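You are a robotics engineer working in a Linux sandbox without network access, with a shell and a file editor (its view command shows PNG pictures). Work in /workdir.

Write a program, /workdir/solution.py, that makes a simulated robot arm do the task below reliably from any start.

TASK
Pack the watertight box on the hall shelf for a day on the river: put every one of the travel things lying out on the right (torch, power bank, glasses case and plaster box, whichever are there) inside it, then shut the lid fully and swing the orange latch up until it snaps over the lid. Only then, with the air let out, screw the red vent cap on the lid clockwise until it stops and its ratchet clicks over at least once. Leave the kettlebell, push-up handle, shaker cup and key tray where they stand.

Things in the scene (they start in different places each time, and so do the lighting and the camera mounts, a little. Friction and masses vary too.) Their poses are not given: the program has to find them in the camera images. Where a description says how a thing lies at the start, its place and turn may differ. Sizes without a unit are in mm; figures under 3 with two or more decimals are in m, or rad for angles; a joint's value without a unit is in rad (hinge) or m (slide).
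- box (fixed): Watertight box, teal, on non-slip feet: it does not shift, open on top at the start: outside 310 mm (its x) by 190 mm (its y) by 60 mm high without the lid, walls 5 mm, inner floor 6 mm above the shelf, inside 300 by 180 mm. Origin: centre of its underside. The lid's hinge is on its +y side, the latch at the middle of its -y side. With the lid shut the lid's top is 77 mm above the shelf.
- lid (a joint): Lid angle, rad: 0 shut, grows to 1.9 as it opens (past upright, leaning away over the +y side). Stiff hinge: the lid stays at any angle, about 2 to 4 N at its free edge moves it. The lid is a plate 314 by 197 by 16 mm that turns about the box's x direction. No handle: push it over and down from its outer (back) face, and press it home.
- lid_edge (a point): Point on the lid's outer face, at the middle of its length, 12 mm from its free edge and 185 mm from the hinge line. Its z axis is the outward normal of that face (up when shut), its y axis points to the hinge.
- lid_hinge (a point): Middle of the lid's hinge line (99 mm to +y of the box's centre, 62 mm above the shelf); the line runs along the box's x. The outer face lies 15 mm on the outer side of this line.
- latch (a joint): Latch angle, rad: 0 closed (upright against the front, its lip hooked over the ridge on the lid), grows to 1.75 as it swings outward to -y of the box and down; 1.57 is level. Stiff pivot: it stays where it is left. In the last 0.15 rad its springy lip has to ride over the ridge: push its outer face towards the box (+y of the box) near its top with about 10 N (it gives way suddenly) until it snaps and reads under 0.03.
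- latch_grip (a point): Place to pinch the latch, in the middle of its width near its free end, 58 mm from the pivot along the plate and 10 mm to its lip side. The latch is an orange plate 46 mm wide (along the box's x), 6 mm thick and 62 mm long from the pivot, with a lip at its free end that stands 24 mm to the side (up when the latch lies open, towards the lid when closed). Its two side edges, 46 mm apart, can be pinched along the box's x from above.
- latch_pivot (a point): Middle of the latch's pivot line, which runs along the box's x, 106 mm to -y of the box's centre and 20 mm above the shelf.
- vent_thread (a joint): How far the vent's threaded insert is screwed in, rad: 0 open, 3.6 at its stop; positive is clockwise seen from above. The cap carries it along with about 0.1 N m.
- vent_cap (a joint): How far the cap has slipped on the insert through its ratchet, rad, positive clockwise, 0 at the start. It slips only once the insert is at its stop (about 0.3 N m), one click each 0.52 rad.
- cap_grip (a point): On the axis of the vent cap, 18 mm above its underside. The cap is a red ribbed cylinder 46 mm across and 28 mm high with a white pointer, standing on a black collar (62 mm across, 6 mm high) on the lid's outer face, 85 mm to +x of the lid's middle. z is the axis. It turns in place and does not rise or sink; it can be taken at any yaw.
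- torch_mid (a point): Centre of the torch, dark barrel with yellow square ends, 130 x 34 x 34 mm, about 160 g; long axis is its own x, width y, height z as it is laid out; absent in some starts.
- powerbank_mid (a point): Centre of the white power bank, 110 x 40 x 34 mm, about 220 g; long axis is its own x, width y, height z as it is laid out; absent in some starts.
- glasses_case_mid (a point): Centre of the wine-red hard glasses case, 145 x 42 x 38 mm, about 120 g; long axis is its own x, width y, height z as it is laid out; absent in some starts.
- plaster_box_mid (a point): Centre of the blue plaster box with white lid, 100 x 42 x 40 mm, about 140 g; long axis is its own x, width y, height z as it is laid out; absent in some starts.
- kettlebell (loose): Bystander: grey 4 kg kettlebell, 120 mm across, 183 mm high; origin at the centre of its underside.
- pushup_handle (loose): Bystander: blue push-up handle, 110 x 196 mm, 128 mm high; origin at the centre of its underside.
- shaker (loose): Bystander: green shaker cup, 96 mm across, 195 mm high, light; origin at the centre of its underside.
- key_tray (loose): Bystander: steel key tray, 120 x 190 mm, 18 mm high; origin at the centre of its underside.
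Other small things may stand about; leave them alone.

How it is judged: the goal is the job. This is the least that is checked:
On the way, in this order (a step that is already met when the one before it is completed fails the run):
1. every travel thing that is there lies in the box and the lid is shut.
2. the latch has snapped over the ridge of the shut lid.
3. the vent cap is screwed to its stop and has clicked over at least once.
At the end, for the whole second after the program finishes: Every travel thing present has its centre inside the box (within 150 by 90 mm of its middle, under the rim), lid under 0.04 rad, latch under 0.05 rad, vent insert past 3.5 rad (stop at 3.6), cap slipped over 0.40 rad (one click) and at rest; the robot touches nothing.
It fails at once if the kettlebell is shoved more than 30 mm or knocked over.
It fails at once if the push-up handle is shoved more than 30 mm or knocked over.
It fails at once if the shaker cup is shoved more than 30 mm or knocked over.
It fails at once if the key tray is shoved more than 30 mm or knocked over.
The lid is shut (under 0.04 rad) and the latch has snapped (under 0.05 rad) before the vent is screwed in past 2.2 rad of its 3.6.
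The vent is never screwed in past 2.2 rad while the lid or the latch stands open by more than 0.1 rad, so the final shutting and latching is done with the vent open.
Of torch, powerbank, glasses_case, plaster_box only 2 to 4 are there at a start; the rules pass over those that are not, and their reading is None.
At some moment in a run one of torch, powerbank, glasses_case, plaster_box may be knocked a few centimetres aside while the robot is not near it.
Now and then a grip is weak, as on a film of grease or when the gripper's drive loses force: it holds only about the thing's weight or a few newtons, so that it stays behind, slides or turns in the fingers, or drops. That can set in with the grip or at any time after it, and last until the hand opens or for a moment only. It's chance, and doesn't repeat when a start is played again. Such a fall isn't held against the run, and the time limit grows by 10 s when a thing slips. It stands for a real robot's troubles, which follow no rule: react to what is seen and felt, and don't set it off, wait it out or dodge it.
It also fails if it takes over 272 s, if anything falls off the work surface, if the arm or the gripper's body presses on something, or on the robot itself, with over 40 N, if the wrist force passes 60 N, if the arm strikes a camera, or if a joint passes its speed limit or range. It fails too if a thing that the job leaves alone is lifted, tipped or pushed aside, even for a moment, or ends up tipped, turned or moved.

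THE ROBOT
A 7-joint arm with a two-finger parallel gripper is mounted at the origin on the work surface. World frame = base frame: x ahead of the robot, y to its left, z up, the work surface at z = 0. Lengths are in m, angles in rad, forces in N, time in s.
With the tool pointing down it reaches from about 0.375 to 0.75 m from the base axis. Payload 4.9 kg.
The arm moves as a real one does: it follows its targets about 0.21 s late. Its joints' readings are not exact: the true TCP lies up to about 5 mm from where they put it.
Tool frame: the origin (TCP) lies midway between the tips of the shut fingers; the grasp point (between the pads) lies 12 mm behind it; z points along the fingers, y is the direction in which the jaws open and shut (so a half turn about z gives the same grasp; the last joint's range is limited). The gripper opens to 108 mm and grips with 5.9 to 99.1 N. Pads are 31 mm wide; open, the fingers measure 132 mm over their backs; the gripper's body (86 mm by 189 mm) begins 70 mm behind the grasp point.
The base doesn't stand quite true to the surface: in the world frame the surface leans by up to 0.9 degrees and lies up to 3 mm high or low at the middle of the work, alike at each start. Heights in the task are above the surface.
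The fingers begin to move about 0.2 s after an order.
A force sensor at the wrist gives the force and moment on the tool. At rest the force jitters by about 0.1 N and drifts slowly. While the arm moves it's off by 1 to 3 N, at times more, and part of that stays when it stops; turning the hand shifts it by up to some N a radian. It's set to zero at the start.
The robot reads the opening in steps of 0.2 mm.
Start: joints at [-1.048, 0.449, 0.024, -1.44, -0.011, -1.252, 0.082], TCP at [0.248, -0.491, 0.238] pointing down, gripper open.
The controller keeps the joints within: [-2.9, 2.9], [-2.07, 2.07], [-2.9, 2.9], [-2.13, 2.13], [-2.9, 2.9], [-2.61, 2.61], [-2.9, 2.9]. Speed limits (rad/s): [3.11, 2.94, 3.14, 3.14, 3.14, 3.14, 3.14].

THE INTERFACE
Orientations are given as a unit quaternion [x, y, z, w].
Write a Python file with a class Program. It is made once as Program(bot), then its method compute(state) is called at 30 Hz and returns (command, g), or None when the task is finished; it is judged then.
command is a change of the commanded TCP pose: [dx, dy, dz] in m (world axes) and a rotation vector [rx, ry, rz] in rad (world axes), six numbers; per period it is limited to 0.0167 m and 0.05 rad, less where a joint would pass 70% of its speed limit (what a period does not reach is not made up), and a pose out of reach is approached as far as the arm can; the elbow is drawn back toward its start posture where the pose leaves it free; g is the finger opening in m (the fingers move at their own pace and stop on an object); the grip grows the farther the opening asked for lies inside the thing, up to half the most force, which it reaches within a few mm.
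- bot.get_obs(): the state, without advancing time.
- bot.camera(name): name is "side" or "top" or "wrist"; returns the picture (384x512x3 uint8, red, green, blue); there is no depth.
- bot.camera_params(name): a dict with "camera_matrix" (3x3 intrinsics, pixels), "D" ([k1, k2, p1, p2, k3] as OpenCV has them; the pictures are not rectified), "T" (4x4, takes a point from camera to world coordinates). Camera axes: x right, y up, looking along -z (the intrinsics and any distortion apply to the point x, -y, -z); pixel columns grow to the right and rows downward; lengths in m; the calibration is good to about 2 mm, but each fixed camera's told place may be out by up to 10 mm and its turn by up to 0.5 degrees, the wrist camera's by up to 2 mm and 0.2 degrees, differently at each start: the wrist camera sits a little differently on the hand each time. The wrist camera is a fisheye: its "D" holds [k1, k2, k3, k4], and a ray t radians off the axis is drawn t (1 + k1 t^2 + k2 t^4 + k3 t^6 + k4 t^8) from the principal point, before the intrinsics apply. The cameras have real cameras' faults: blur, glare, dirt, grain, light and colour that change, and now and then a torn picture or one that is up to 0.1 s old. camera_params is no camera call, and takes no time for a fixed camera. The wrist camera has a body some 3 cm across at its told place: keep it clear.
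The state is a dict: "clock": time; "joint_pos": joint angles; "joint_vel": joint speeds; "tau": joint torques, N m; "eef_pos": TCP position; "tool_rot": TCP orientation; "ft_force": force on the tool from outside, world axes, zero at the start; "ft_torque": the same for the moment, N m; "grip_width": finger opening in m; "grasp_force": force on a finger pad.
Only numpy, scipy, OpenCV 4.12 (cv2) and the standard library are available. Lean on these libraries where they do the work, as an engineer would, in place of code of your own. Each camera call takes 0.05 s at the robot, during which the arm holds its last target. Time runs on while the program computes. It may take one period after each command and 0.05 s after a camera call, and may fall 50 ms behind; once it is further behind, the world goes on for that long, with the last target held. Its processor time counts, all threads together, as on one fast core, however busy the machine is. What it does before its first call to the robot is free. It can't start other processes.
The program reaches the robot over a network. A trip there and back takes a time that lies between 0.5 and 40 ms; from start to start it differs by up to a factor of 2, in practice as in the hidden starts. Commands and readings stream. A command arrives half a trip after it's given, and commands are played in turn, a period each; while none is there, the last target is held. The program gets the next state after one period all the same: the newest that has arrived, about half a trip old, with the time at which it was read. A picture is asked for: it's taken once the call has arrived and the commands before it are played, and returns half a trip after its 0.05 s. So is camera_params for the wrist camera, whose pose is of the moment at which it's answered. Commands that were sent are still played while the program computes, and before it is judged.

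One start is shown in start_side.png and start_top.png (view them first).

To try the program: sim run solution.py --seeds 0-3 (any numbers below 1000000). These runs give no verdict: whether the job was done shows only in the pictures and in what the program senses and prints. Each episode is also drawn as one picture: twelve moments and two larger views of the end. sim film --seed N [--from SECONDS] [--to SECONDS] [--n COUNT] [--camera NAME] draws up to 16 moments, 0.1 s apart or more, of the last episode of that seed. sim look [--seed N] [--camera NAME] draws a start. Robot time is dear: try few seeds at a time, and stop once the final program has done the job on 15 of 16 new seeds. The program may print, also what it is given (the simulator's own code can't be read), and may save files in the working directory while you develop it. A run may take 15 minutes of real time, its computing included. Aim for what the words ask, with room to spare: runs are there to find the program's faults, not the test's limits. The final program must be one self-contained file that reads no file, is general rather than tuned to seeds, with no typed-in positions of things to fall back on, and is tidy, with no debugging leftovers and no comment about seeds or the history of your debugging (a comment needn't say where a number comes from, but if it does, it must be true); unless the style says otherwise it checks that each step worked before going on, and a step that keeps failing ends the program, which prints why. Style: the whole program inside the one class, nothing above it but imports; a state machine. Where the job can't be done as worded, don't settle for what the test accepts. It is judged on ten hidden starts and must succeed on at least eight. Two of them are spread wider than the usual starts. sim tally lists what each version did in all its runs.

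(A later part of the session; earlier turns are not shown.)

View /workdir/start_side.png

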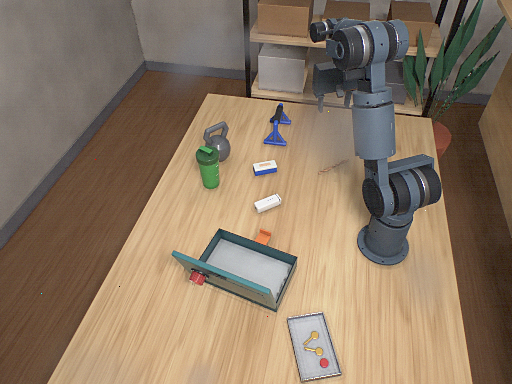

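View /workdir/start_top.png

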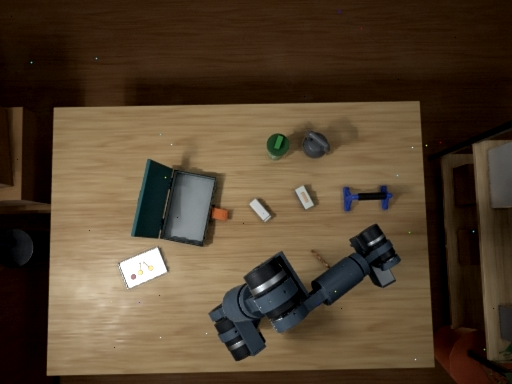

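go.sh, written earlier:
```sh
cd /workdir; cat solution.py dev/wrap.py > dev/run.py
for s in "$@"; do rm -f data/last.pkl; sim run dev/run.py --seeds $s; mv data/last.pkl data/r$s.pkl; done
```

```bash
cd /workdir && cat -n solution.py | sed -n 1,480p
```

```bash
cd /workdir && cat -n solution.py | sed -n 480,1000p
```

```bash
cd /workdir && sim tally; cat dev/go.sh; cat dev/ends.py
```

```text
     1	from collections import Counter
     2	from types import SimpleNamespace
     3	
     4	import cv2
     5	import numpy as np
     6	from scipy.optimize import minimize
     7	from scipy.spatial.transform import Rotation
     8	
     9	
    10	class Program:
    11	    """Packs the travel things into the box, shuts and latches it, and screws the vent in.
    12	
    13	    A state machine: each state is a generator that yields robot commands and returns the
    14	    name of the next state. Things are found by fitting their outlines to wrist pictures.
    15	    A thing's pose is (x, y, z, yaw, pitch); a hand pose is (x, y, z, yaw, tilt about x, tilt about y).
    16	    """
    17	
    18	    RATE = 30
    19	    OPEN = 0.108
    20	    HOVER = 0.275           # the fingertips clear the bystanders and the open lid
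    21	    CARRY = 0.125           # the hand's body clears the bystanders, a held thing the box's rim
    22	    TOUCH_SPEED = 0.004     # the arm is stiff and late, so hard contacts are made this slowly
    23	    PAD = 0.0155            # half the width of a finger
    24	    SENSOR, WRIST, SHOULDER = 0.213, 0.354, 0.293   # TCP to force sensor, TCP to wrist, shoulder height
    25	    REACH = (0.425, 0.775)  # usable distances from shoulder to wrist
    26	    MAX_TWIST = 2.65        # usable range of the last joint
    27	    FLOOR, RIM, LID_TOP = 0.006, 0.060, 0.077
    28	    LID_HINGE, LATCH_PIVOT = (0.099, 0.062), (-0.106, 0.020)    # y, z in the box's frame
    29	    # Length, width where it is gripped, height.
    30	    THINGS = {"torch": (0.130, 0.026, 0.034), "glasses case": (0.145, 0.042, 0.038),
    31	              "power bank": (0.110, 0.040, 0.034), "plaster box": (0.100, 0.042, 0.040)}
    32	    # Azimuth, radius and outward tilt of the hand for the pictures of the whole shelf.
    33	    SURVEY = ((-0.72, 0.51, 0.10), (-0.42, 0.58, 0.35), (-0.25, 0.47, 0.0), (0.12, 0.52, 0.15))
    34	    # Weights on log(R, G, B) that set a colour apart from what lies around it.
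    35	    COLOURS = {"white": (-2.5, -2.0, 7.5), "dark": (-3.0, -4.0, 5.0), "wine": (3.0, -12.0, 6.0),
    36	               "yellow": (1.5, 3.5, -5.0), "orange": (6.0, -3.0, -3.0), "red": (4.0, -4.0, 0.0),
    37	               "green": (-4.0, 5.0, -1.0), "blue": (-2.0, -1.0, 3.0), "teal": (-4.0, -1.0, 2.0)}
    38	
    39	    def __init__(self, bot):
    40	        cv2.setNumThreads(1)
    41	        self.models = self.make_models()
    42	        self.bot = bot
    43	        self.now = bot.get_obs()
    44	        self.sent_pos = np.array(self.now["eef_pos"])
    45	        self.sent_rot = Rotation.from_quat(self.now["tool_rot"])
    46	        ahead = self.sent_rot.apply([1, 0, 0])
    47	        self.pose = np.r_[self.sent_pos, np.arctan2(ahead[1], ahead[0]), 0, 0]
    48	        self.opening = self.OPEN
    49	        self.loads = np.zeros((5, 6))       # the latest forces and moments at the wrist
    50	        self.box = None
    51	        self.bystanders, self.loose, self.packed = [], [], []
    52	        self.surveys = 0
    53	        self.count = 0          # how many travel things there are
    54	        self.thing = self.grasp = self.held = self.slot = self.cap = self.bump = None
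    55	        self.dismissed = []     # places of faint sightings that turned out to be nothing
    56	        self.felt = []          # places in the box where the fingers met something
    57	        self.level = 0.0        # height of the shelf where it was last felt
    58	        self.failures = Counter()
    59	        self.state = "survey"
    60	        self.commands = self.run()
    61	
    62	    def compute(self, state):
    63	        self.now = state
    64	        self.loads = np.vstack([self.loads[1:], np.r_[state["ft_force"], state["ft_torque"]]])
    65	        return next(self.commands, None)
    66	
    67	    def run(self):
    68	        while self.state != "end":
    69	            self.state = yield from getattr(self, self.state)()
    70	
    71	    def retry(self, state, why, limit=3):
    72	        """The state to go on with after a failed step, or the end if it keeps failing."""
    73	        self.failures[why] += 1
    74	        if self.failures[why] > limit:
    75	            print(f"Giving up: {why}.")
    76	            return "end"
    77	        print(f"Trying again: {why}.")
    78	        return state
    79	
    80	    # ---------------------------------------------------------------- states: packing
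    81	
    82	    def survey(self):
    83	        """Picture the shelf; find the box, the bystanders and the things still lying out."""
    84	        self.opening = self.OPEN
    85	        yield from self.rise(self.HOVER)
    86	        views, first = [], self.box is None
    87	        stations = np.array(self.SURVEY) + self.surveys % 2 * np.array([0.12, 0.02, 0])     # other glare, other shadows
    88	        self.surveys += 1
    89	        for azimuth, radius, tilt in stations if self.pose[1] < -0.25 else stations[::-1]:
    90	            c, s = np.cos(azimuth), np.sin(azimuth)
    91	            yield from self.glide([radius * c, radius * s, 0.40, azimuth, tilt * s, -tilt * c], speed=0.3)
    92	            views.append((yield from self.look()))
    93	        if first:
    94	            box = self.find(views, "box", (0.3, 0.8, -0.15, 0.55), np.arange(-0.9, 0.9, 0.04), 10)
    95	            if box.score < 0.3:
    96	                return self.retry("survey", "the box is not to be seen", 1)
    97	            self.box, self.bystanders = box, []
    98	        self.hide(views, self.models["box cover"], self.box.pose)
    99	        right_side = (-0.8, self.box.pose[1] + 0.08)
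   100	        for i, (name, step) in enumerate((("shaker", np.pi), ("handle", 0.1), ("kettlebell", 0.2))):
   101	            if first:
   102	                self.bystanders.append(self.find(views, name, (0.22, 0.92, *right_side), np.arange(0, np.pi, step), 3))
   103	            self.hide(views, self.models[name], self.bystanders[i].pose)
   104	        self.loose = self.find_things(views, (0.22, 0.82, *right_side))
   105	        self.count = max(self.count, sum(thing.sure for thing in self.loose) + len(self.packed))
   106	        if first:
   107	            return "measure_box"
   108	        if self.loose:
   109	            return "choose"
   110	        if self.count < 2:
   111	            return self.retry("survey", "too few travel things are to be seen", 1)
   112	        if len(self.packed) < self.count:
   113	            return self.retry("search_box", "a travel thing is missing", 2)
   114	        return "shut_lid"
   115	
   116	    def measure_box(self):
   117	        """Fit the box again from right above it."""
   118	        yield from self.glide(self.at_box(0, 0.02, 0.31, self.box_yaws()[0]), speed=0.3)
   119	        view = yield from self.look()
   120	        for thing in self.bystanders + self.loose:
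   121	            self.hide([view], self.models[thing.name], thing.pose, 2)
   122	        self.box.pose, score = self.fit([view], self.models["box"], self.box.pose)
   123	        if score < 0.25:
   124	            self.box = None
   125	            return self.retry("survey", "the box is not where it seemed to be", 1)
   126	        return "choose"
   127	
   128	    def choose(self):
   129	        """Take the thing with the most room around it next; dark ones first, as they show better in the box."""
   130	        if not self.loose:
   131	            return "survey"
   132	        self.thing = max(self.loose, key=lambda t: self.plan_grasp(t).merit - 0.002 * (self.models[t.name][0][0] == "white") + t.sure)
   133	        yield from self.rise(self.HOVER)
   134	        return "sight"
   135	
   136	    def sight(self):
   137	        """Look at the thing from above, as it or its neighbours may have moved; step aside from glare."""
   138	        thing, before = self.thing, self.thing.pose
   139	        self.opening = self.OPEN
   140	        yaw = self.plan_grasp(thing).pose[3]
   141	        best = thing
   142	        thing.score = 0.0
   143	        for aside in (0, 0.12, -0.12):
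   144	            yield from self.glide(np.r_[before[:2] + self.turned([0, aside, 0], yaw)[:2], self.HOVER, yaw, 0, 0], speed=0.3)
   145	            view = yield from self.look()
   146	            self.hide([view], self.models["box cover"], self.box.pose)
   147	            for other in self.bystanders:
   148	                pose, score = self.fit([view], self.models[other.name], other.pose)
   149	                if score > 0.5 and np.linalg.norm(pose[:2] - before[:2]) < 0.25:
   150	                    other.pose = pose
   151	                self.hide([view], self.models[other.name], other.pose, 2)
   152	            for other in self.loose:
   153	                if other is not thing and np.linalg.norm(other.pose[:2] - before[:2]) < 0.2:
   154	                    self.follow(view, other)
   155	            best = max([best] + self.sightings(view, thing), key=lambda t: t.score)
   156	            if best.score > 0.45:
   157	                break
   158	        if not thing.sure and best.score < 0.42:
   159	            return self.dismiss(thing)
   160	        if best.score < 0.3:
   161	            return self.retry("survey", f"the {thing.name} is not where it was expected")
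   162	        thing.pose, thing.score = best.pose, best.score
   163	        if np.linalg.norm(thing.pose[:2] - before[:2]) > 0.025:
   164	            return self.retry("sight", f"the {thing.name} has moved", 5)
   165	        return "pick"
   166	
   167	    def pick(self):
   168	        """Straddle the thing, feel for the shelf if it lies on it, grip and lift."""
   169	        thing = self.thing
   170	        grasp = self.plan_grasp(thing)
   171	        if grasp.room <= 0:
   172	            return self.retry("survey", f"there is no room for the hand at the {thing.name}", 1)
   173	        self.opening = grasp.opening
   174	        back = np.r_[self.rotation(grasp.pose).apply([0, 0, -1]), 0, 0, 0]
   175	        yield from self.glide(grasp.pose + (self.HOVER - grasp.pose[2]) * back)
   176	        yield from self.glide(grasp.pose + 0.05 * back, speed=0.2)
   177	        if thing.on_shelf:
   178	            free = yield from self.glide(grasp.pose + (0.009 - grasp.low) * back, speed=0.06, limit=6)
   179	            yield from self.settle()
   180	            shelf = (yield from self.touch((0, 0, -1), 0.022, 3)) if free else None
   181	            level = np.inf if shelf is None else shelf[2] - grasp.pose[2] + thing.pose[2] + grasp.low
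   182	            free = abs(level) < 0.013
   183	            if free:
   184	                grasp.pose[2] += level - thing.pose[2]
   185	                self.level = self.box.pose[2] = level
   186	                yield from self.glide(grasp.pose, speed=0.05)
   187	        else:
   188	            yield from self.settle()
   189	            free = (yield from self.touch(-back[:3], 0.05, 4, speed=0.009)) is None
   190	        if not free:
   191	            yield from self.glide(self.pose + 0.1 * back)
   192	            return self.retry("survey" if thing.on_shelf else "search_box", f"the fingers met something at the {thing.name}")
   193	        width = self.THINGS[thing.name][1]
   194	        yield from self.set_fingers(width - 0.014)
   195	        self.grasp, self.held = grasp, self.now["grip_width"]
   196	        if not thing.sure and self.now["grasp_force"] < 1:
   197	            yield from self.release(grasp.opening)
   198	            return self.dismiss(thing)
   199	        thing.sure = True
   200	        self.count = max(self.count, sum(t.sure for t in self.loose) + len(self.packed))
   201	        if abs(self.held - width) > 0.012 or self.now["grasp_force"] < 20:
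   202	            return "let_go"
   203	        lift = max(self.CARRY - grasp.pose[2], 0.09) / back[2]
   204	        return "carry" if (yield from self.glide(grasp.pose + lift * back, watch=self.holding)) else "let_go"
   205	
   206	    def carry(self):
   207	        """Bring the thing over the box."""
   208	        self.slot = self.plan_slot()
   209	        if self.slot is None:
   210	            return "put_back"
   211	        for pose in self.plan_route(np.r_[self.slot[:2], self.CARRY, self.slot[3:]]):
   212	            if not (yield from self.glide(pose, speed=0.2, watch=self.holding)):
   213	                if not self.holding():
   214	                    return "let_go"
   215	                yield from self.rise(self.HOVER)
   216	                return self.retry("carry", f"the {self.thing.name} met something on the way", 1)
   217	        return "check_slot" if self.neighbours() else "place"
   218	
   219	    def check_slot(self):
   220	        """Look past the held thing at its neighbours to be, which may have been knocked aside."""
   221	        x, y, _ = self.in_box(self.slot[:3])
   222	        for side in (1, -1):
   223	            things = [t for t in self.neighbours() if side * (self.in_box(t.pose[:3])[0] - x) > 0]
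   224	            if things:
   225	                aside = self.at_box(np.clip(x - 0.04 * side, -0.11, 0.11), y, 0, 0)
   226	                yield from self.glide(np.r_[aside[:2], self.pose[2:]])
   227	                view = yield from self.look()
   228	                if not self.holding():
   229	                    return "let_go"
   230	                self.hide([view], self.models[self.thing.name], self.pose_in_hand(self.pose), 5)
   231	                for thing in things:
   232	                    self.follow(view, thing)
   233	        self.slot = self.plan_slot()
   234	        if self.slot is None:
   235	            return "put_back"
   236	        if abs(self.slot[3] - self.pose[3]) > 0.1:
   237	            yield from self.rise(self.HOVER)
   238	        return "place" if (yield from self.glide(np.r_[self.slot[:2], self.pose[2], self.slot[3:]], watch=self.holding)) else "let_go"
   239	
   240	    def place(self):
   241	        """Stand the thing in its slot; if it does not touch the floor as expected, see where it lies."""
   242	        thing, slot = self.thing, self.slot
   243	        height = yield from self.lower(slot, slowly=bool(self.neighbours()))
   244	        if height is not None and height > 0.015 and self.neighbours() and len(self.felt) < 3:
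   245	            force, moment = self.turned(self.bump.reshape(2, 3), -self.box.pose[3])
   246	            across = -(moment[1] + self.SENSOR * force[0]) / max(force[2], 1)      # where the contact is, along the box
   247	            if abs(across) > 0.008:
   248	                self.felt.append(self.placed([self.in_box(slot[:3])[0] + 0.03 * np.sign(across), 0, 0.04], self.box.pose))
   249	                yield from self.rise(self.CARRY)
   250	                yield from self.set_fingers(self.held - 0.01)
   251	                return self.retry("check_slot", "something lies in the way in the box")
   252	        yield from self.release()
   253	        thing.pose = self.pose_in_hand(slot)
   254	        if height is None or height > 0.012:
   255	            return self.retry("search_box", f"the {thing.name} did not go down as expected")
   256	        self.mark_packed(thing)
   257	        return "choose"
   258	
   259	    def put_back(self):
   260	        """With no room in the box, lay the thing back and take up the one that is most out of place."""
   261	        if not self.thing.on_shelf:
   262	            print(f"Giving up: there is no room in the box for the {self.thing.name}.")
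   263	            return "end"
   264	        yield from self.rise(self.HOVER)
   265	        yield from self.glide(np.r_[self.grasp.pose[:2], self.HOVER, self.grasp.pose[3:]], speed=0.2)
   266	        yield from self.lower(self.grasp.pose)
   267	        yield from self.release()
   268	        self.felt = []
   269	        self.thing = max(self.packed, key=lambda t: np.linalg.norm(t.pose[:2] - t.home[:2]) + 0.1 * self.askew(t))
   270	        self.packed = [other for other in self.packed if other is not self.thing]
   271	        self.loose.append(self.thing)
   272	        return self.retry("pick", "the packed things leave no room", 2)
   273	
   274	    def let_go(self):
   275	        """After a bad grip or a slip, open up and look for the thing where it should have landed."""
   276	        thing = self.thing
   277	        thing.pose = np.r_[self.pose_in_hand(self.pose)[:2], self.level, self.pose[3] + self.grasp.turn, 0]
   278	        yield from self.release(self.grasp.opening)
   279	        yield from self.rise(self.HOVER)
   280	        near_box = (np.abs(self.in_box(thing.pose[:3])[:2]) < (0.24, 0.21)).all()
   281	        thing.on_shelf = not near_box
   282	        return self.retry("search_box" if near_box else "sight", f"the {thing.name} slipped from the fingers", 4)
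   283	
   284	    def search_box(self):
   285	        """See from two sides how a thing has landed in, on or next to the box."""
   286	        thing, views = self.thing, []
   287	        self.opening = self.OPEN
   288	        yield from self.rise(self.HOVER)
   289	        for x in (0.08, -0.08):
   290	            yield from self.glide(self.at_box(x, 0, self.HOVER, self.box_yaws(-0.08)[0]), speed=0.3)
   291	            views.append((yield from self.look()))
   292	            for other in self.packed:
   293	                self.follow(views[-1], other)
   294	        for other in self.bystanders:
   295	            self.hide(views, self.models[other.name], other.pose)
   296	        self.hide(views, self.models["box"][-1:], self.box.pose)
   297	        found = self.find_fallen(views, thing)
   298	        if found.score < 0.35:
   299	            return self.retry("survey", f"the {thing.name} is not to be seen at the box", 2)
   300	        thing.pose = found.pose
   301	        thing.on_shelf = False
   302	        self.loose = [other for other in self.loose if other is not thing] + [thing]
   303	        if self.lies_inside(thing):
   304	            in_the_way = len(self.loose) > 2 and self.askew(thing) > 0.3
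   305	            if not (in_the_way and self.plan_grasp(thing).room > 0.005):
   306	                self.mark_packed(thing)
   307	                return "choose"
   308	        elif self.points_of([thing], thing.pose)[:, 2].max() < self.level + self.THINGS[thing.name][2] + 0.006:
   309	            thing.on_shelf, thing.pose[[2, 4]] = True, (self.level, 0)
   310	            return "sight"
   311	        return "pick"
   312	
   313	    def dismiss(self, thing):
   314	        self.dismissed.append(thing.pose[:2])
   315	        self.loose = [other for other in self.loose if other is not thing]
   316	        return self.retry("choose", "a faint sighting was no travel thing", 5)
   317	
   318	    def mark_packed(self, thing):
   319	        thing.on_shelf, thing.home = False, thing.pose
   320	        self.loose = [other for other in self.loose if other is not thing]
   321	        self.packed.append(thing)
   322	        print(f"The {thing.name} is in the box.")
   323	
   324	    def lower(self, pose, slowly=False):
   325	        """Lower the thing to a hand pose in a light grip, which yields if it meets anything.
   326	
   327	        Returns how far above the pose it came to stand, or None if nothing was felt or the thing is gone.
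   328	        """
   329	        self.opening = self.now["grip_width"] - 0.0003
   330	        yield from self.settle()
   331	        expected = pose[2] + self.grasp.dip / 2
   332	        # The fingertips pass the tops of the packed things at a speed at which they could stop on one.
   333	        stages = [(self.level + 0.052, 0.08), (self.level + 0.038, 0.007)] if slowly else []
   334	        for z, speed in stages + [(expected + 0.007, 0.07)]:
   335	            if expected < z < self.pose[2]:
   336	                if not (yield from self.glide(np.r_[pose[:2], z, pose[3:]], speed=speed, limit=8, watch=self.holding)):
   337	                    return self.pose[2] - expected if self.holding() else None
   338	        yield from self.wait(0.3)
   339	        stop = yield from self.touch((0, 0, -1), 0.015 + self.grasp.dip, 3, speed=0.008)
   340	        return stop[2] - expected if stop is not None and self.holding() else None
   341	
   342	    def release(self, opening=None):
   343	        """Open just enough to free the thing and draw the hand back along its fingers."""
   344	        yield from self.set_fingers(opening or self.now["grip_width"] + 0.008)
   345	        yield from self.glide(self.pose + np.r_[self.rotation(self.pose).apply([0, 0, -0.1]), 0, 0, 0], speed=0.2)
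   346	
   347	    # ---------------------------------------------------------------- states: closing
   348	
   349	    def shut_lid(self):
   350	        """Push the lid over with shut fingertips, press it home, and feel that it lies level."""
   351	        self.opening = 0.0
   352	        x, radius = -0.06, 0.165
   353	        yaw = self.box_yaws(x, 0.225)[0]
   354	        hinge_y, hinge_z = self.LID_HINGE
   355	
   356	        def on_lid(angle):
   357	            y = hinge_y - radius * np.cos(angle) + 0.015 * np.sin(angle) + self.PAD
   358	            return self.at_box(x, y, hinge_z + radius * np.sin(angle) + 0.015 * np.cos(angle), yaw)
   359	
   360	        yield from self.rise(0.29)
   361	        yield from self.glide(self.at_box(x, 0.225, 0.29, yaw), speed=0.3)
   362	        yield from self.glide(self.at_box(x, 0.225, hinge_z + radius, yaw))
   363	        yield from self.settle()
   364	        if not (yield from self.glide(*map(on_lid, np.linspace(np.pi / 2, 0.06, 20)), speed=0.06, limit=15)):
   365	            return self.retry("shut_lid", "the lid does not go down", 1)
   366	        yield from self.settle()
   367	        front = yield from self.touch((0, 0, -1), 0.025, 11)
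   368	        yield from self.glide(self.at_box(x, hinge_y - radius + self.PAD, self.LID_TOP + 0.015, yaw))
   369	        yield from self.glide(self.at_box(x, 0.07, self.LID_TOP + 0.015, yaw))
   370	        if front is None:
   371	            return self.retry("shut_lid", "the lid is not to be felt", 1)
   372	        yield from self.glide(np.r_[self.pose[:2], front[2] + 0.005, self.pose[3:]], speed=0.02, limit=5)
   373	        yield from self.settle()
   374	        rear = yield from self.touch((0, 0, -1), 0.012, 4)
   375	        if rear is None or front[2] - rear[2] > 0.03 * np.linalg.norm(front - rear):
   376	            return self.retry("shut_lid", "the lid does not shut fully", 1)
   377	        self.box.pose[2] = front[2] - self.LID_TOP
   378	        return "raise_latch"
   379	
   380	    def raise_latch(self):
   381	        """Pinch the latch's side edges lightly and swing it up; it turns between the pads."""
   382	        yaw, lean = self.latch_attitude()
   383	        start = 1.7
   384	        if self.failures["the latch slipped from the fingers"]:
   385	            self.opening = self.OPEN
   386	            yield from self.rise(0.22)
   387	            yield from self.glide(self.at_box(0, -0.12, 0.22, yaw))
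   388	            start = self.latch_angle((yield from self.look()))
   389	            if start < 0.6:
   390	                return "snap_latch"
   391	        self.opening = 0.07
   392	
   393	        def on_latch(angle):
   394	            y, z = self.hinged([[0, -0.096, 0.078]], self.LATCH_PIVOT, angle)[0, 1:]
   395	            return self.at_box(0, y, max(z - 0.012, 0.006 + 0.05 * abs(lean)), yaw, 0, lean)
   396	
   397	        above = on_latch(start) + np.r_[self.rotation(on_latch(start)).apply([0, 0, -0.12]), 0, 0, 0]
   398	        yield from self.rise(above[2])
   399	        yield from self.glide(above, speed=0.2)
   400	        yield from self.glide(on_latch(start), speed=0.09, limit=6)
   401	        yield from self.settle()
   402	        rest = self.force()
   403	        yield from self.pinch(0.0455, rest)
   404	        angles = np.r_[np.linspace(start, 0.5, 75), np.full(8, 0.5)]
   405	        for before, after in zip(angles, angles[1:]):
   406	            yield from self.step(self.pose + on_latch(after) - on_latch(before) + self.give(rest))
   407	        raised = self.holding()
   408	        yield from self.set_fingers(0.07)
   409	        yield from self.rise(0.11)
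   410	        return "snap_latch" if raised else self.retry("raise_latch", "the latch slipped from the fingers")
   411	
   412	    def snap_latch(self):
   413	        """Push the latch home with a fingertip; snapped, it stands 11 mm proud of the lid's front."""
   414	        yaw, lean = self.latch_attitude()
   415	        push = self.turned([0, 1, 0], self.box.pose[3])
   416	
   417	        def tip_at(x, y, z):
   418	            return self.at_box(x, y - self.PAD, z, yaw, 0.2, lean)
   419	
   420	        yield from self.set_fingers(0.0)
   421	        yield from self.glide(tip_at(-0.055, -0.11, 0.11))
   422	        yield from self.glide(tip_at(-0.055, -0.106, 0.066), speed=0.08, limit=6)
   423	        yield from self.settle()
   424	        lid_front = yield from self.touch(push, 0.018, 4, speed=0.008)
   425	        yield from self.glide(tip_at(-0.055, -0.17, 0.06))
   426	        yield from self.glide(tip_at(0, -0.17, 0.06))
   427	        yield from self.glide(tip_at(0, -0.135, 0.066), tip_at(0, -0.123, 0.07), speed=0.05, limit=10)
   428	        yield from self.settle()
   429	        stop = yield from self.touch(push, 0.026, 22, speed=0.006)
   430	        yield from self.glide(tip_at(0, -0.135, 0.07))
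   431	        yield from self.rise(0.12)
   432	        if lid_front is None or stop is None or (lid_front - stop) @ push > 0.0135:
   433	            return self.retry("snap_latch", "the latch does not snap", 2)
   434	        return "find_cap"
   435	
   436	    def find_cap(self):
   437	        self.opening = self.OPEN
   438	        yield from self.rise(0.2)
   439	        centre = self.placed([0.085, 0, 0], self.box.pose)
   440	        yield from self.glide(np.r_[centre[:2], 0.2, self.cap_yaws(centre)[0], 0, 0], speed=0.3)
   441	        view = yield from self.look()
   442	        pose, score = self.fit([view], self.models["cap"], np.r_[centre, 0, 0])
   443	        if score < 0.3:
   444	            return self.retry("find_cap", "the vent cap is not to be seen", 2)
   445	        self.cap = pose[:3]
   446	        return "screw"
   447	
   448	    def screw(self):
   449	        """Turn the cap clockwise, giving way sideways, until its ratchet is felt to click."""
   450	        first, last = self.cap_yaws(self.cap)
   451	        self.opening = 0.07
   452	        grip = np.r_[self.cap + (0, 0, self.LID_TOP + 0.013), first, 0, 0]
   453	        yield from self.glide(grip + (0, 0, 0.04, 0, 0, 0), speed=0.2)
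   454	        yield from self.glide(grip, speed=0.04, limit=6)
   455	        yield from self.settle()
   456	        rest, rest_torque = self.force(), self.now["ft_torque"][2]
   457	        yield from self.pinch(0.044, rest)
   458	        torques, jumps, rate, clicked = [], [np.inf], 0.0, False
   459	        while self.pose[3] > last and not (clicked and self.pose[3] < jumps[-1] - 0.1):
   460	            rate = min(rate + 0.05, 0.7)
   461	            yield from self.step(self.pose + self.give(rest) - (0, 0, 0, rate / self.RATE, 0, 0))
   462	            torques.append(self.now["ft_torque"][2] - rest_torque)
   463	            # The torque jumps up at the stop and again at each tooth of the ratchet.
   464	            if len(torques) > 20 and torques[-1] > max(0.18, min(torques[-4:]) + 0.05) and self.pose[3] < jumps[-1] - 0.35:
   465	                jumps.append(self.pose[3])
   466	                clicked = len(jumps) > 3 and np.allclose(np.diff(jumps[-3:]), -0.52, atol=0.15)
   467	        yield from self.wait(0.3)
   468	        yield from self.set_fingers(0.07)
   469	        yield from self.rise(0.13)
   470	        return "withdraw" if clicked else self.retry("screw", "the vent cap has not clicked", 3)
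   471	
   472	    def withdraw(self):
   473	        yield from self.rise(self.HOVER)
   474	        yield from self.settle()
   475	        print("The box is packed, shut and latched, and the vent is screwed in.")
   476	        return "end"
   477	
   478	    # ---------------------------------------------------------------- planning
   479	
   480	    def at_box(self, x, y, z, yaw, tilt_x=0.0, tilt_y=0.0):
```

```text
   480	    def at_box(self, x, y, z, yaw, tilt_x=0.0, tilt_y=0.0):
   481	        """Hand pose at a point of the box's frame, tilted about the box's axes."""
   482	        return np.r_[self.placed([x, y, z], self.box.pose), yaw, self.turned([tilt_x, tilt_y, 0], self.box.pose[3])[:2]]
   483	
   484	    def in_box(self, points):
   485	        """World points in the box's frame."""
   486	        return self.turned(points - self.box.pose[:3], -self.box.pose[3])
   487	
   488	    def askew(self, thing):
   489	        """0 for a thing that lies across the box, 1 for one that lies along it."""
   490	        return abs(np.cos(thing.pose[3] - self.box.pose[3]))
   491	
   492	    def yaws_within_range(self, position, yaws):
   493	        """Those yaws of the hand that the last joint allows at a position."""
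   494	        straight = np.arctan2(position[1], position[0]) + 0.05
   495	        return [yaw for yaw in yaws if abs(straight - yaw) < self.MAX_TWIST]
   496	
   497	    def box_yaws(self, x=0.0, y=0.0):
   498	        """Yaws that put the jaws along the box, first the one with the camera away from the lid."""
   499	        return self.yaws_within_range(self.placed([x, y, 0], self.box.pose), self.box.pose[3] + np.pi * np.array([-0.5, 0.5]))
   500	
   501	    def latch_attitude(self):
   502	        """The yaw and the least sideways lean that keep the hand clear of the bystanders at the latch."""
   503	        points = self.points_of(self.bystanders, self.placed([0, -0.17, 0], self.box.pose), 0.25)
   504	
   505	        def merit(attitude):
   506	            yaw, lean = attitude
   507	            poses = self.at_box(0, -0.165, 0.008, yaw, 0, lean), self.at_box(0, -0.125, 0.06, yaw, 0, lean), self.at_box(0, -0.185, 0.06, yaw, 0.2, lean)
   508	            return min(0.015, *(self.room(pose, self.hand_boxes(0.07), points) for pose in poses)) - 0.02 * abs(lean)
   509	
   510	        return max(((yaw, lean) for yaw in self.box_yaws(0, -0.11) for lean in np.linspace(-0.3, 0.3, 13)), key=merit)
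   511	
   512	    def cap_yaws(self, centre):
   513	        """First and last yaw of the longest clockwise stroke that keeps the hand clear."""
   514	        points = self.points_of(self.bystanders, centre)
   515	        strokes = [[]]
   516	        for yaw in self.yaws_within_range(centre, np.arange(4, -4, -0.05)):
   517	            if self.room(np.r_[centre[:2], self.LID_TOP + 0.013, yaw, 0, 0], self.hand_boxes(0.07), points) > 0.01:
   518	                strokes[-1].append(yaw)
   519	            else:
   520	                strokes.append([])
   521	        stroke = max(strokes, key=len) or self.box_yaws()[:1]
   522	        return stroke[0], stroke[-1]
   523	
   524	    def points_of(self, things, centre, radius=0.2):
   525	        """The surface points of things that lie within a radius of a place."""
   526	        points = np.vstack([np.empty((0, 3))] + [self.placed(p, t.pose) for t in things
   527	                                                 for _, p, _ in self.models[t.name] + self.models.get(t.name + " bounds", [])])
   528	        return points[np.linalg.norm(points[:, :2] - centre[:2], axis=1) < radius].astype(np.float32)
   529	
   530	    def room(self, pose, boxes, points):
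   531	        """Distance from cuboids in the tool frame to the nearest point, negative if one is inside."""
   532	        local = ((points - pose[:3]) @ self.rotation(pose).as_matrix()).astype(np.float32)
   533	        beyond = np.maximum(boxes[:, None, 0::2] - local, local - boxes[:, None, 1::2])
   534	        distance = np.linalg.norm(np.maximum(beyond, 0), axis=2) + np.minimum(beyond.max(2), 0)
   535	        return distance.min(initial=1.0)
   536	
   537	    def plan_grasp(self, thing):
   538	        """The grasp across a thing that best trades room for the hand against a square, central hold."""
   539	        length, width, height = self.THINGS[thing.name]
   540	        others = [t for t in self.loose + self.packed if t is not thing] + [self.box]
   541	        near, off_limits = self.points_of(others, thing.pose, 0.15), self.points_of(self.bystanders, thing.pose)
   542	        along = self.turned([1, 0, 0], thing.pose[3])
   543	        yaws = self.yaws_within_range(thing.pose, thing.pose[3] + np.pi * np.arange(-4, 4))
   544	        options = [(0.06 * roll ** 2 + 0.12 * abs(shift) + 0.4 * (0.011 - gap) + 0.0005 * abs(yaw - self.pose[3]), yaw, roll, shift, gap)
   545	                   for yaw in yaws for roll in np.linspace(-0.36, 0.36, 9)
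   546	                   for shift in np.linspace(-1, 1, 9) * (length / 2 - 0.014) for gap in (0.011, 0.006)]
   547	        best, enough = None, 0.015
   548	        for cost, yaw, roll, shift, gap in sorted(options):
   549	            if best and best.merit > enough - cost:
   550	                break
   551	            pose = np.r_[self.placed([shift, 0, height / 2], thing.pose), yaw, roll * along[:2]]
   552	            dip = np.abs(self.rotation(pose).as_matrix()[2, :2]) @ (self.PAD, width / 2 + gap + 0.013)  # of the lower fingertip below the TCP
   553	            low = max(0.009 - dip, 0.004)                           # of that fingertip above the thing's underside
   554	            depth = (height / 2 - low - dip) / np.cos(roll)         # of the TCP beyond the thing's middle
   555	            pose[:3] += self.rotation(pose).apply([0, 0, depth])
   556	            boxes = self.hand_boxes(width + 2 * gap)
   557	            rooms = self.room(pose, boxes, off_limits), self.room(pose, boxes, near)
   558	            merit = min(rooms[0], rooms[1] + 0.006, enough) - cost - max(dip - 0.018, 0) - (min(rooms) <= 0)
   559	            if best is None or merit > best.merit:
   560	                best = SimpleNamespace(pose=pose, opening=width + 2 * gap, room=min(rooms), merit=merit, dip=dip, low=low,
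   561	                                       depth=depth, shift=shift * np.cos(yaw - thing.pose[3]), turn=thing.pose[3] - yaw)
   562	        return best
   563	
   564	    def pose_in_hand(self, pose):
   565	        """Pose of the held thing for an upright hand pose."""
   566	        offset = [-self.grasp.shift, 0, self.grasp.depth - self.THINGS[self.thing.name][2] / 2]
   567	        return np.r_[pose[:3] + self.turned(offset, pose[3]), pose[3] + self.grasp.turn, 0]
   568	
   569	    def load_boxes(self, opening):
   570	        """The hand and the thing in it as cuboids in the tool frame."""
   571	        length, width, height = self.THINGS[self.thing.name]
   572	        centre = np.array([-self.grasp.shift, 0, -self.grasp.depth])
   573	        half = np.array([length, max(width, height), height]) / 2
   574	        return np.vstack([self.hand_boxes(opening), np.c_[centre - half, centre + half].ravel()], dtype=np.float32)
   575	
   576	    def plan_slot(self):
   577	        """Hand pose that stands the held thing across the box, or None if there is no room.
   578	
   579	        The first thing goes to the far end and the others as far from the packed ones as they can,
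   580	        but the third of four goes as far from the robot as there is room, to leave some for the last.
   581	        """
   582	        z = self.FLOOR + self.THINGS[self.thing.name][2] / 2 - self.grasp.depth
   583	        boxes = self.load_boxes(self.held + 0.008)
   584	        fixed, off_limits = self.points_of([self.box], self.box.pose, 0.3), self.points_of(self.bystanders, self.box.pose, 0.35)
   585	        packed = np.vstack([self.points_of(self.packed, self.box.pose), *self.felt])
   586	        tight = len(self.packed) == 2 and self.count == 4
   587	        margin, lean_cost = (0.009, 0.1) if self.count == 4 else (0.013, 1.0)
   588	        best, best_merit = None, -np.inf
   589	        for x in np.arange(0.114, -0.115, -0.004):
   590	            yaws = self.box_yaws(x)
   591	            # With the camera on the lid's side the hand may have to lean away from the lid.
   592	            for yaw, tilt in [(yaw, 0) for yaw in yaws] + [(yaws[-1], 0.14)]:
   593	                pose = self.at_box(x, self.grasp.shift * np.sin(yaw - self.box.pose[3]), z, yaw, tilt)
   594	                lean = np.arccos(np.clip(-self.rotation(pose).as_matrix()[2, 2], -1, 1))
   595	                pose[2] += self.overhang(pose)
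   596	                near = fixed[np.linalg.norm(fixed[:, :2] - pose[:2], axis=1) < 0.14]
   597	                spacing = self.room(pose, boxes, packed)
   598	                room = min(spacing, self.room(pose, boxes, near), self.room(pose, boxes, off_limits) - 0.005)
   599	                merit = 100 * min(room, margin) + (x if tight else spacing + 0.02 * x) - lean_cost * lean ** 2
   600	                if room > 0.004 and merit > best_merit:
   601	                    best, best_merit = pose, merit
   602	                if room > margin:
   603	                    break
   604	        return best
   605	
   606	    def overhang(self, pose):
   607	        """How much lower a corner of the held thing hangs when the hand leans."""
   608	        return np.abs(self.rotation(pose).as_matrix()[2, :2]) @ (self.THINGS[self.thing.name][0] / 2 + abs(self.grasp.shift), 0.02)
   609	
   610	    def neighbours(self):
   611	        """The packed things that a knock could have brought into the slot."""
   612	        return [thing for thing in self.packed if np.linalg.norm(thing.pose[:2] - self.slot[:2]) < 0.15]
   613	
   614	    def plan_route(self, end):
   615	        """Waypoints to a pose over the box: low, and straight in over its front, where there is room."""
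   616	        start = self.pose
   617	        if start[2] > 0.2 or not self.thing.on_shelf:
   618	            return [np.r_[end[:2], max(start[2], end[2]), end[3:]]]
   619	        front = end + np.r_[self.turned([0, -0.18, 0], self.box.pose[3]), 0, 0, 0]
   620	        inward = np.r_[start[:2] / np.linalg.norm(start[:2]), 0, 0, 0, 0]
   621	        routes = [[front, end], [start - 0.08 * inward, front, end], [end], [start - 0.08 * inward, end],
   622	                  [(start + end) / 2 - 0.1 * inward, end]]
   623	        boxes = self.load_boxes(self.held)
   624	        points = self.points_of(self.bystanders + [self.box], start, 1.0)
   625	        points = points[points[:, 2] > 0.07]
   626	        for route in routes:
   627	            poses = np.vstack([np.linspace(a, b, 20) for a, b in zip([start] + route, route)])
   628	            rooms = [self.room(p, boxes, points[np.linalg.norm(points[:, :2] - p[:2], axis=1) < 0.15]) for p in poses]
   629	            if min(rooms) > min(0.02, rooms[0] - 0.001, rooms[-1] - 0.001):
   630	                return route
   631	        return [np.r_[start[:2], 0.23, start[3:]], np.r_[end[:2], 0.23, end[3:]], end]
   632	
   633	    # ---------------------------------------------------------------- motion
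   634	
   635	    def rotation(self, pose):
   636	        """The hand's orientation; at the ends of the arm's reach it leans as much as the elbow needs."""
   637	        upright = Rotation.from_euler("xz", [np.pi, pose[3]])
   638	        tilt = np.r_[pose[4:], 0]
   639	        wrist = pose[:3] + Rotation.from_rotvec(tilt).apply([0, 0, self.WRIST]) - (0, 0, self.SHOULDER)
   640	        radius = np.hypot(*wrist[:2])
   641	        short = np.clip(radius, *np.sqrt(np.maximum(np.square(self.REACH) - wrist[2] ** 2, 0))) - radius
   642	        return Rotation.from_rotvec(tilt + np.cross([0, 0, 1], wrist) / radius * short / self.WRIST) * upright
   643	
   644	    def force(self):
   645	        return self.loads[:, :3].mean(0)
   646	
   647	    def holding(self):
   648	        return self.now["grasp_force"] > 1 or self.now["grip_width"] > self.opening + 0.002
   649	
   650	    def step(self, pose):
   651	        """Command one period's motion towards a hand pose."""
   652	        self.pose = np.array(pose, float)
   653	        move = self.pose[:3] - self.sent_pos
   654	        turn = (self.rotation(self.pose) * self.sent_rot.inv()).as_rotvec()
   655	        move *= 0.016 / max(np.linalg.norm(move), 0.016)
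   656	        turn *= 0.045 / max(np.linalg.norm(turn), 0.045)
   657	        self.sent_pos = self.sent_pos + move
   658	        self.sent_rot = Rotation.from_rotvec(turn) * self.sent_rot
   659	        yield np.r_[move, turn], self.opening
   660	
   661	    def wait(self, seconds):
   662	        for _ in range(round(seconds * self.RATE)):
   663	            yield from self.step(self.pose)
   664	
   665	    def settle(self):
   666	        """Wait for the arm to stand still, and make up for any motion the controller left out."""
   667	        for _ in range(2):
   668	            yield from self.wait(0.3)
   669	            for _ in range(20):
   670	                if np.abs(self.now["joint_vel"]).max() < 0.015:
   671	                    break
   672	                yield from self.step(self.pose)
   673	            position, rotation = np.array(self.now["eef_pos"]), Rotation.from_quat(self.now["tool_rot"])
   674	            if np.linalg.norm(position - self.sent_pos) < 0.003 and (rotation * self.sent_rot.inv()).magnitude() < 0.012:
   675	                return
   676	            self.sent_pos, self.sent_rot = position, rotation
   677	
   678	    def glide(self, *poses, speed=0.15, limit=20, watch=None):
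   679	        """Move smoothly through hand poses. False if a force over the limit or the watch stopped it."""
   680	        path = np.vstack([self.pose, *poses])
   681	        legs = np.diff(path, axis=0)
   682	        times = np.r_[0, np.cumsum(np.maximum(np.linalg.norm(legs[:, :3], axis=1) / speed, np.linalg.norm(legs[:, 3:], axis=1) / 0.8))]
   683	        count = int(self.RATE * max(times[-1], 0.45 * np.sqrt(times[-1]))) + 1
   684	        rest = self.loads.mean(0)
   685	        for i in range(1, count + 1):
   686	            at = times[-1] * (1 - np.cos(np.pi * i / count)) / 2
   687	            yield from self.step([np.interp(at, times, column) for column in path.T])
   688	            self.bump = self.loads[-1] - rest
   689	            if np.linalg.norm(self.bump[:3]) > limit or (watch and not watch()):
   690	                yield from self.back_off(self.pose[:3] - self.now["eef_pos"])
   691	                return False
   692	        return True
   693	
   694	    def rise(self, z):
   695	        if self.pose[2] < z:
   696	            yield from self.glide(np.r_[self.pose[:2], z, self.pose[3:]], speed=0.2)
   697	
   698	    def back_off(self, direction):
   699	        """Pull the target back at once to just short of where the hand is."""
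   700	        short = 0.001 * np.asarray(direction) / (np.linalg.norm(direction) + 1e-9)
   701	        self.pose = np.r_[self.now["eef_pos"] - short, self.pose[3:]]
   702	        yield from self.wait(0.25)
   703	
   704	    def touch(self, direction, distance, force, speed=TOUCH_SPEED):
   705	        """Creep on until a force resists; returns where, or None if nothing did."""
   706	        rest, direction = self.force(), np.array(direction, float)
< truncated lines 228-319 >
...045), 0.1),
   799	                       ("green", tube((0, 0, 0.15), (0, 0, 0.175), 0.048), 0.17),
   800	                       (None, tube((0, 0, 0.175), (0, 0, 0.195), 0.035), 0.19)],
   801	            "handle": [*(("blue", block(-0.055, 0.055, y - 0.011, y + 0.011, 0, 0.018), 0.015) for y in ends),
   802	                       *(("blue", tube((0, y, 0.01), (0, y, 0.122), 0.012), 0.06) for y in ends),
   803	                       *((None, tube((x, y, 0.015), (0, y, 0.065), 0.008), 0.04) for x in (-0.045, 0.045) for y in ends),
   804	                       ("dark", tube((0, -0.062, 0.11), (0, 0.062, 0.11), 0.018), 0.11),
   805	                       (None, tube((0, -0.098, 0.11), (0, 0.098, 0.11), 0.013), 0.11)],
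   806	            "kettlebell": [("dark", tube((0, 0, -0.003), (0, 0, 0.115), *ball), 0.056),
   807	                           ("dark", tube((-0.055, 0, 0.17), (0.055, 0, 0.17), 0.013), 0.17),
   808	                           *((None, tube((0.035 * s, 0, 0.095), (0.053 * s, 0, 0.165), 0.014), 0.13) for s in (-1, 1))],
   809	            "kettlebell bounds": [(None, tube((0, 0, 0.12), (0, 0, 0.183), 0.055, 0.062, 0.06), 0.15)],
   810	            "torch": [("dark", tube((-0.057, 0, 0.017), (0.031, 0, 0.017), 0.013), 0.02),
   811	                      ("yellow", block(0.031, 0.065, -0.017, 0.017, 0, 0.034), 0.025),
   812	                      ("yellow", block(-0.065, -0.057, -0.017, 0.017, 0, 0.034), 0.025)],
   813	            "glasses case": [("wine", np.vstack([block(-0.072, 0.072, -0.02, 0.02, 0.008, 0.028),
   814	                                                 block(-0.068, 0.068, -0.012, 0.012, 0, 0.038)]), 0.025)],
   815	            "power bank": [("white", np.vstack([block(-0.054, 0.054, -0.02, 0.02, 0.004, 0.03),
   816	                                                block(-0.052, 0.052, -0.016, 0.016, 0, 0.034)]), 0.025)],
   817	            "plaster box": [("white", block(-0.05, 0.05, -0.021, 0.021, 0, 0.04), 0.028)],
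   818	        }
   819	
   820	    # ---------------------------------------------------------------- vision
   821	
   822	    def look(self):
   823	        """A wrist picture taken at rest: the median of three, against grain and torn frames."""
   824	        yield from self.settle()
   825	        rgb = np.median([self.bot.camera("wrist") for _ in range(3)], axis=0)
   826	        return self.make_view(rgb, self.bot.camera_params("wrist"), self.now)
   827	
   828	    def make_view(self, rgb, camera, state):
   829	        """A view has the camera, the picture's log colours, a mask of free pixels and the shelf's colour."""
   830	        view = SimpleNamespace(K=np.array(camera["camera_matrix"]), D=np.array(camera["D"], float), T=np.array(camera["T"]))
   831	        view.log = np.log(cv2.GaussianBlur(rgb.astype(np.float32), (0, 0), 0.7) + 8)
   832	        view.free = np.ones(rgb.shape[:2], np.float32)
   833	        tool = Rotation.from_quat(state["tool_rot"])
   834	        hand = [(None, tool.apply(self.block(*box[:4], max(box[4], -0.15), box[5])) + state["eef_pos"], 0)
   835	                for box in self.hand_boxes(state["grip_width"])[:5].astype(float)]
   836	        self.hide([view], hand, np.zeros(5), 5)
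   837	        filled = np.where(view.free[..., None] > 0, rgb, np.median(rgb[view.free > 0], axis=0)).astype(np.uint8)
   838	        background = cv2.medianBlur(cv2.resize(filled, None, fx=1 / 8, fy=1 / 8, interpolation=cv2.INTER_AREA), 17)
   839	        view.relief = view.log - cv2.resize(np.log(np.float32(background) + 8), rgb.shape[1::-1])
   840	        return view
   841	
   842	    @staticmethod
   843	    def pinhole(view, points):
   844	        rays = (points - view.T[:3, 3]) @ view.T[:3, :3] * (1, -1, -1)
   845	        return rays[:, :2] / np.maximum(rays[:, 2:], 1e-3)
   846	
   847	    def project(self, view, points):
   848	        return cv2.fisheye.distortPoints(self.pinhole(view, points)[None], view.K, view.D)[0].astype(np.float32)
   849	
   850	    @staticmethod
   851	    def sample(image, pixels):
   852	        return cv2.remap(image, pixels, None, cv2.INTER_LINEAR)
   853	
   854	    def outline(self, view, points, pose, step):
   855	        """Points in the thing's frame, about a step of pixels apart, around the outline of a convex part."""
   856	        hull = cv2.convexHull(self.pinhole(view, self.placed(points, pose)).astype(np.float32), returnPoints=False)[:, 0]
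   857	        loop = points[np.r_[hull, hull[0]]]
   858	        pixels = self.project(view, self.placed(loop, pose))
   859	        length = np.r_[0, np.cumsum(np.linalg.norm(np.diff(pixels, axis=0), axis=1))]
   860	        at = np.linspace(0, length[-1], max(8, int(length[-1] / step)), endpoint=False)
   861	        return np.stack([np.interp(at, length, column) for column in loop.T], 1)
   862	
   863	    def silhouette(self, view, points, pose):
   864	        pixels = self.project(view, self.placed(self.outline(view, points, pose, 2), pose))
   865	        return cv2.fillPoly(np.zeros(view.free.shape, np.uint8), [np.round(pixels).astype(np.int32)], 1)
   866	
   867	    def hide(self, views, parts, pose, margin=4):
   868	        """Take the pixels of a known thing out of all further searches."""
   869	        for view in views:
   870	            mask = np.max([self.silhouette(view, points, pose) for _, points, _ in parts], axis=0)
   871	            view.free = view.free * (1 - cv2.dilate(mask, np.ones((2 * margin + 1,) * 2)))
   872	
   873	    def overhead(self, views, colour, grid, z):
   874	        """How much each place of a level grid has the colour, over the views that see it."""
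   875	        points = np.c_[grid.reshape(-1, 2), np.full(grid[..., 0].size, z)]
   876	        total, seen = 0, 0
   877	        for view in views:
   878	            pixels = self.project(view, points).reshape(grid.shape)
   879	            free = self.sample(view.free, pixels)
   880	            total = total + free * np.tanh(self.sample(view.relief, pixels) @ np.float32(self.COLOURS[colour]) / 2)
   881	            seen = seen + free
   882	        return total / np.maximum(seen, 1)
   883	
   884	    def search(self, views, parts, region, yaws, count, z, cell=0.005):
   885	        """Rough poses in the region (x0, x1, y0, y1) at which the thing's plan stands out most."""
   886	        half = int(max(np.hypot(*p[:, :2].T).max() for _, p, _ in parts) / cell) + 4
   887	        xs, ys = (np.arange(lo - half * cell, hi + half * cell, cell) for lo, hi in (region[:2], region[2:]))
   888	        grid = np.stack(np.meshgrid(xs, ys), -1)
   889	        maps = {key: self.overhead(views, key[0], grid, z + key[1]) for key in {part[::2] for part in parts if part[0]}}
   890	        plans = [cv2.convexHull(p[:, :2].astype(np.float32))[:, 0] / cell for _, p, _ in parts]
   891	        scores = []
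   892	        for yaw in yaws:
   893	            turn = np.array([[np.cos(yaw), np.sin(yaw)], [-np.sin(yaw), np.cos(yaw)]])
   894	            masks = [cv2.fillConvexPoly(np.zeros((2 * half + 1,) * 2, np.uint8), np.int32((plan @ turn + half) * 16), 1, shift=4)
   895	                     for plan in plans]
   896	            outside, score = 1 - np.max(masks, axis=0), 0
   897	            for key, image in maps.items():
   898	                inner = np.max([mask for mask, part in zip(masks, parts) if part[::2] == key], axis=0)
   899	                ring = cv2.dilate(inner, cv2.getStructuringElement(cv2.MORPH_ELLIPSE, (7, 7))) * outside
   900	                kernel = np.float32(inner / inner.sum() - ring / max(ring.sum(), 1))
   901	                score = score + cv2.matchTemplate(image, kernel, cv2.TM_CCORR) * np.sqrt(inner.sum())
   902	            scores.append(score)
   903	        best, best_yaw = np.max(scores, axis=0), np.argmax(scores, axis=0)
   904	        poses = []
   905	        for _ in range(count):
   906	            col, row = cv2.minMaxLoc(best)[3]
   907	            poses.append(np.array([xs[col + half], ys[row + half], z, yaws[best_yaw[row, col]], 0]))
   908	            cv2.circle(best, (col, row), round(0.02 / cell), -1e3, -1)
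   909	        return poses
   910	
   911	    def edges(self, view, parts, pose, step):
   912	        """The outline points of a thing that the view can see, their outward normals and their colours."""
   913	        masks = [self.silhouette(view, points, pose) for _, points, _ in parts]
   914	        covered, found = sum(masks), []
   915	        for (colour, points, _), mask in zip(parts, masks):
   916	            if colour:
   917	                loop = self.outline(view, points, pose, step)
   918	                pixels = self.project(view, self.placed(loop, pose))
   919	                along = np.roll(pixels, -1, 0) - np.roll(pixels, 1, 0)
   920	                normal = along[:, ::-1] * np.float32([1, -1]) / (np.linalg.norm(along, axis=1, keepdims=True) + 1e-6)
   921	                outer = self.sample(view.free * (covered == mask), (pixels + 3 * normal)[None])[0]
   922	                keep = outer * self.sample(view.free, (pixels - 3 * normal)[None])[0] > 0.9
   923	                found.append((loop[keep], normal[keep], np.tile(self.COLOURS[colour], (keep.sum(), 1))))
   924	        return [np.vstack(column) for column in zip(*found)]
   925	
   926	    def contrast(self, views, edges, poses, reach, gain=0.7):
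   927	        """For each pose the mean step in colour across the outline: near 1 if it is there all round."""
   928	        steps = [np.zeros((len(poses), 12))]    # so that a barely visible outline scores low
   929	        for view, (points, normal, colour) in zip(views, edges):
   930	            if len(points):
   931	                pixels = self.project(view, np.vstack([self.placed(points, pose) for pose in poses])).reshape(len(poses), -1, 2)
   932	                step = self.sample(view.log, pixels - reach * normal) - self.sample(view.log, pixels + reach * normal)
   933	                steps.append(np.tanh(gain * np.einsum("pnc,nc->pn", step, colour)))
   934	        return np.hstack(steps).mean(1)
   935	
   936	    def polish(self, views, parts, pose, unit, stride, reach=1.8):
   937	        """The nearest best fit, moving the pose along the rows of unit; returns it and its contrast."""
   938	        edges = [self.edges(view, parts, pose, 4) for view in views]
   939	        start = np.zeros(len(unit))
   940	        best = minimize(lambda d: -self.contrast(views, edges, [pose + d @ unit], reach)[0], start, method="Nelder-Mead",
   941	                        options={"initial_simplex": np.vstack([start, stride * np.eye(len(unit))]), "xatol": 0.08 * stride, "fatol": 1})
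   942	        return pose + best.x @ unit, -best.fun
   943	
   944	    def fit(self, views, parts, pose):
   945	        """Slide and turn the outline onto the pictures; returns the pose and its contrast."""
   946	        size = max(np.hypot(*p[:, :2].T).max() for _, p, _ in parts)
   947	        unit = 0.001 * np.diag([1, 1, 0, 1 / size, 0])[[0, 1, 3]]
   948	        poses = pose + 3 * np.mgrid[-4:5, -4:5, -2:3].reshape(3, -1).T @ unit
   949	        pose = poses[self.contrast(views, [self.edges(view, parts, pose, 9) for view in views], poses, 2.5).argmax()]
   950	        return self.polish(views, parts, pose, unit, 2)
   951	
   952	    def find(self, views, name, region, yaws, count):
   953	        parts = self.models[name]
   954	        fits = [self.fit(views, parts, pose) for pose in self.search(views, parts, region, yaws, count, self.level)]
   955	        pose, score = max(fits, key=lambda fit: fit[1])
   956	        return SimpleNamespace(name=name, pose=pose, score=score)
   957	
   958	    def judge(self, views, name, pose, contrast):
   959	        """A scored sighting of a travel thing. Both long sides have to show, however faintly."""
   960	        edges = [self.edges(view, self.models[name], pose, 4) for view in views]
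   961	        halves = ([[column[side * edge[0][:, 1] > 0] for column in edge] for edge in edges] for side in (-1, 1))
   962	        weaker = min(self.contrast(views, half, [pose], 1.8, 2.5)[0] for half in halves)
   963	        return SimpleNamespace(name=name, pose=pose, score=(contrast + weaker) / 2, on_shelf=True)
   964	
   965	    def candidates(self, views, name, region, count, z):
   966	        parts, yaws = self.models[name], np.arange(0, 2 * np.pi if name == "torch" else np.pi, 0.15)
   967	        return [self.judge(views, name, *self.fit(views, parts, pose)) for pose in self.search(views, parts, region, yaws, count, z)]
   968	
   969	    def find_things(self, views, region):
   970	        """The travel things on the shelf, the clearest first, each kind and each place only once."""
   971	        found = [thing for name in self.THINGS for thing in self.candidates(views, name, region, 6, self.level)]
   972	        things = []
   973	        for thing in sorted(found, key=lambda t: -t.score):
   974	            taken = any(t.name == thing.name or len(self.points_of([t], thing.pose, 0.018)) for t in things)
   975	            thing.sure = thing.score > 0.5
   976	            worth_a_look = (thing.score > 0.33 and all(t.name != thing.name for t in self.packed)
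   977	                            and all(np.linalg.norm(place - thing.pose[:2]) > 0.05 for place in self.dismissed))
   978	            if (thing.sure or worth_a_look) and np.hypot(*thing.pose[:2]) < 0.82 and not taken:
   979	                things.append(thing)
   980	        return things
   981	
   982	    def is_other(self, sighting, thing):
   983	        """Whether a sighting is really of another known thing of the same colour."""
   984	        return any(other is not thing and self.models[other.name][0][0] == self.models[thing.name][0][0]
   985	                   and np.linalg.norm(other.pose[:3] - sighting.pose[:3]) < 0.028 for other in self.loose + self.packed)
   986	
   987	    def sightings(self, view, thing):
   988	        """Where a thing that lies flat may be now, near its last place and on the same side of the box's walls."""
   989	        x, y = thing.pose[:2]
   990	        z = self.level + (0 if thing.on_shelf else self.FLOOR)
   991	        found = self.candidates([view], thing.name, (x - 0.07, x + 0.07, y - 0.07, y + 0.07), 4 if thing.on_shelf else 8, z)
   992	        found.append(self.judge([view], thing.name, *self.fit([view], self.models[thing.name], np.r_[x, y, z, thing.pose[3], 0])))
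   993	        return [t for t in found if not self.is_other(t, thing) and (thing.on_shelf or self.lies_inside(t))]
   994	
   995	    def lies_inside(self, thing):
   996	        points = self.in_box(self.points_of([thing], thing.pose))
   997	        return (np.abs(points) < (0.157, 0.105, self.RIM - 0.002)).all()
   998	
   999	    def follow(self, view, thing):
  1000	        """Update a thing's pose if the view shows it clearly."""
```

```text
version 1, dev/p0.py: 1 runs, on seeds 0; peak wrist force 0 N, highest fall 0 mm, largest shift of a thing to be left alone 0 mm
version 2, dev/p1.py: 6 runs, on seeds 0-5; peak wrist force 2 N, highest fall 0 mm, largest shift of a thing to be left alone 0 mm
version 3, dev/p2.py: 14 runs, on seeds 0-1,4,8,13,15,18,20,22-24,26,29,35; peak wrist force 2 N, highest fall 0 mm, largest shift of a thing to be left alone 0 mm
version 4, dev/p3.py: 1 runs, on seeds 2; peak wrist force 46 N, highest fall 0 mm, largest shift of a thing to be left alone 0 mm
version 5, dev/run.py: 1 runs, on seeds 4; peak wrist force 24 N, highest fall 0 mm, largest shift of a thing to be left alone 0 mm
version 6, dev/run.py: 2 runs, on seeds 1,26; peak wrist force 67 N, highest fall 0 mm, largest shift of a thing to be left alone 0 mm
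version 7, dev/run.py: 2 runs, on seeds 1,26; peak wrist force 43 N, highest fall 16 mm, largest shift of a thing to be left alone 0 mm
version 8, dev/run.py: 3 runs, on seeds 1,13,24; peak wrist force 35 N, highest fall 1 mm, largest shift of a thing to be left alone 0 mm
version 9, dev/run.py: 1 runs, on seeds 29; peak wrist force 28 N, highest fall 77 mm, largest shift of a thing to be left alone 0 mm
version 10, dev/run.py: 1 runs, on seeds 20; peak wrist force 26 N, highest fall 92 mm, largest shift of a thing to be left alone 0 mm
version 11, solution.py as it stands: 6 runs, on seeds 100-105; peak wrist force 36 N, highest fall 0 mm, largest shift of a thing to be left alone 0 mm
cd /workdir; cat solution.py dev/wrap.py > dev/run.py
for s in "$@"; do rm -f data/last.pkl; sim run dev/run.py --seeds $s; mv data/last.pkl data/r$s.pkl; done
import sys,glob,cv2,numpy as np,os
a=[]
for s in sys.argv[1:]:
    f=max(glob.glob(f'/workdir/pics/film_*_{s}.png'),key=os.path.getmtime);im=cv2.imread(f)
    x=np.hstack([im[675:1000,100:500],im[760:1085,680:1130]]).copy();cv2.putText(x,s,(5,22),0,0.8,(0,0,255),2);a.append(x)
if len(a)%2:a.append(a[0]*0)
cv2.imwrite('/workdir/m.png',np.vstack([np.hstack(a[i:i+2]) for i in range(0,len(a),2)]))
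```

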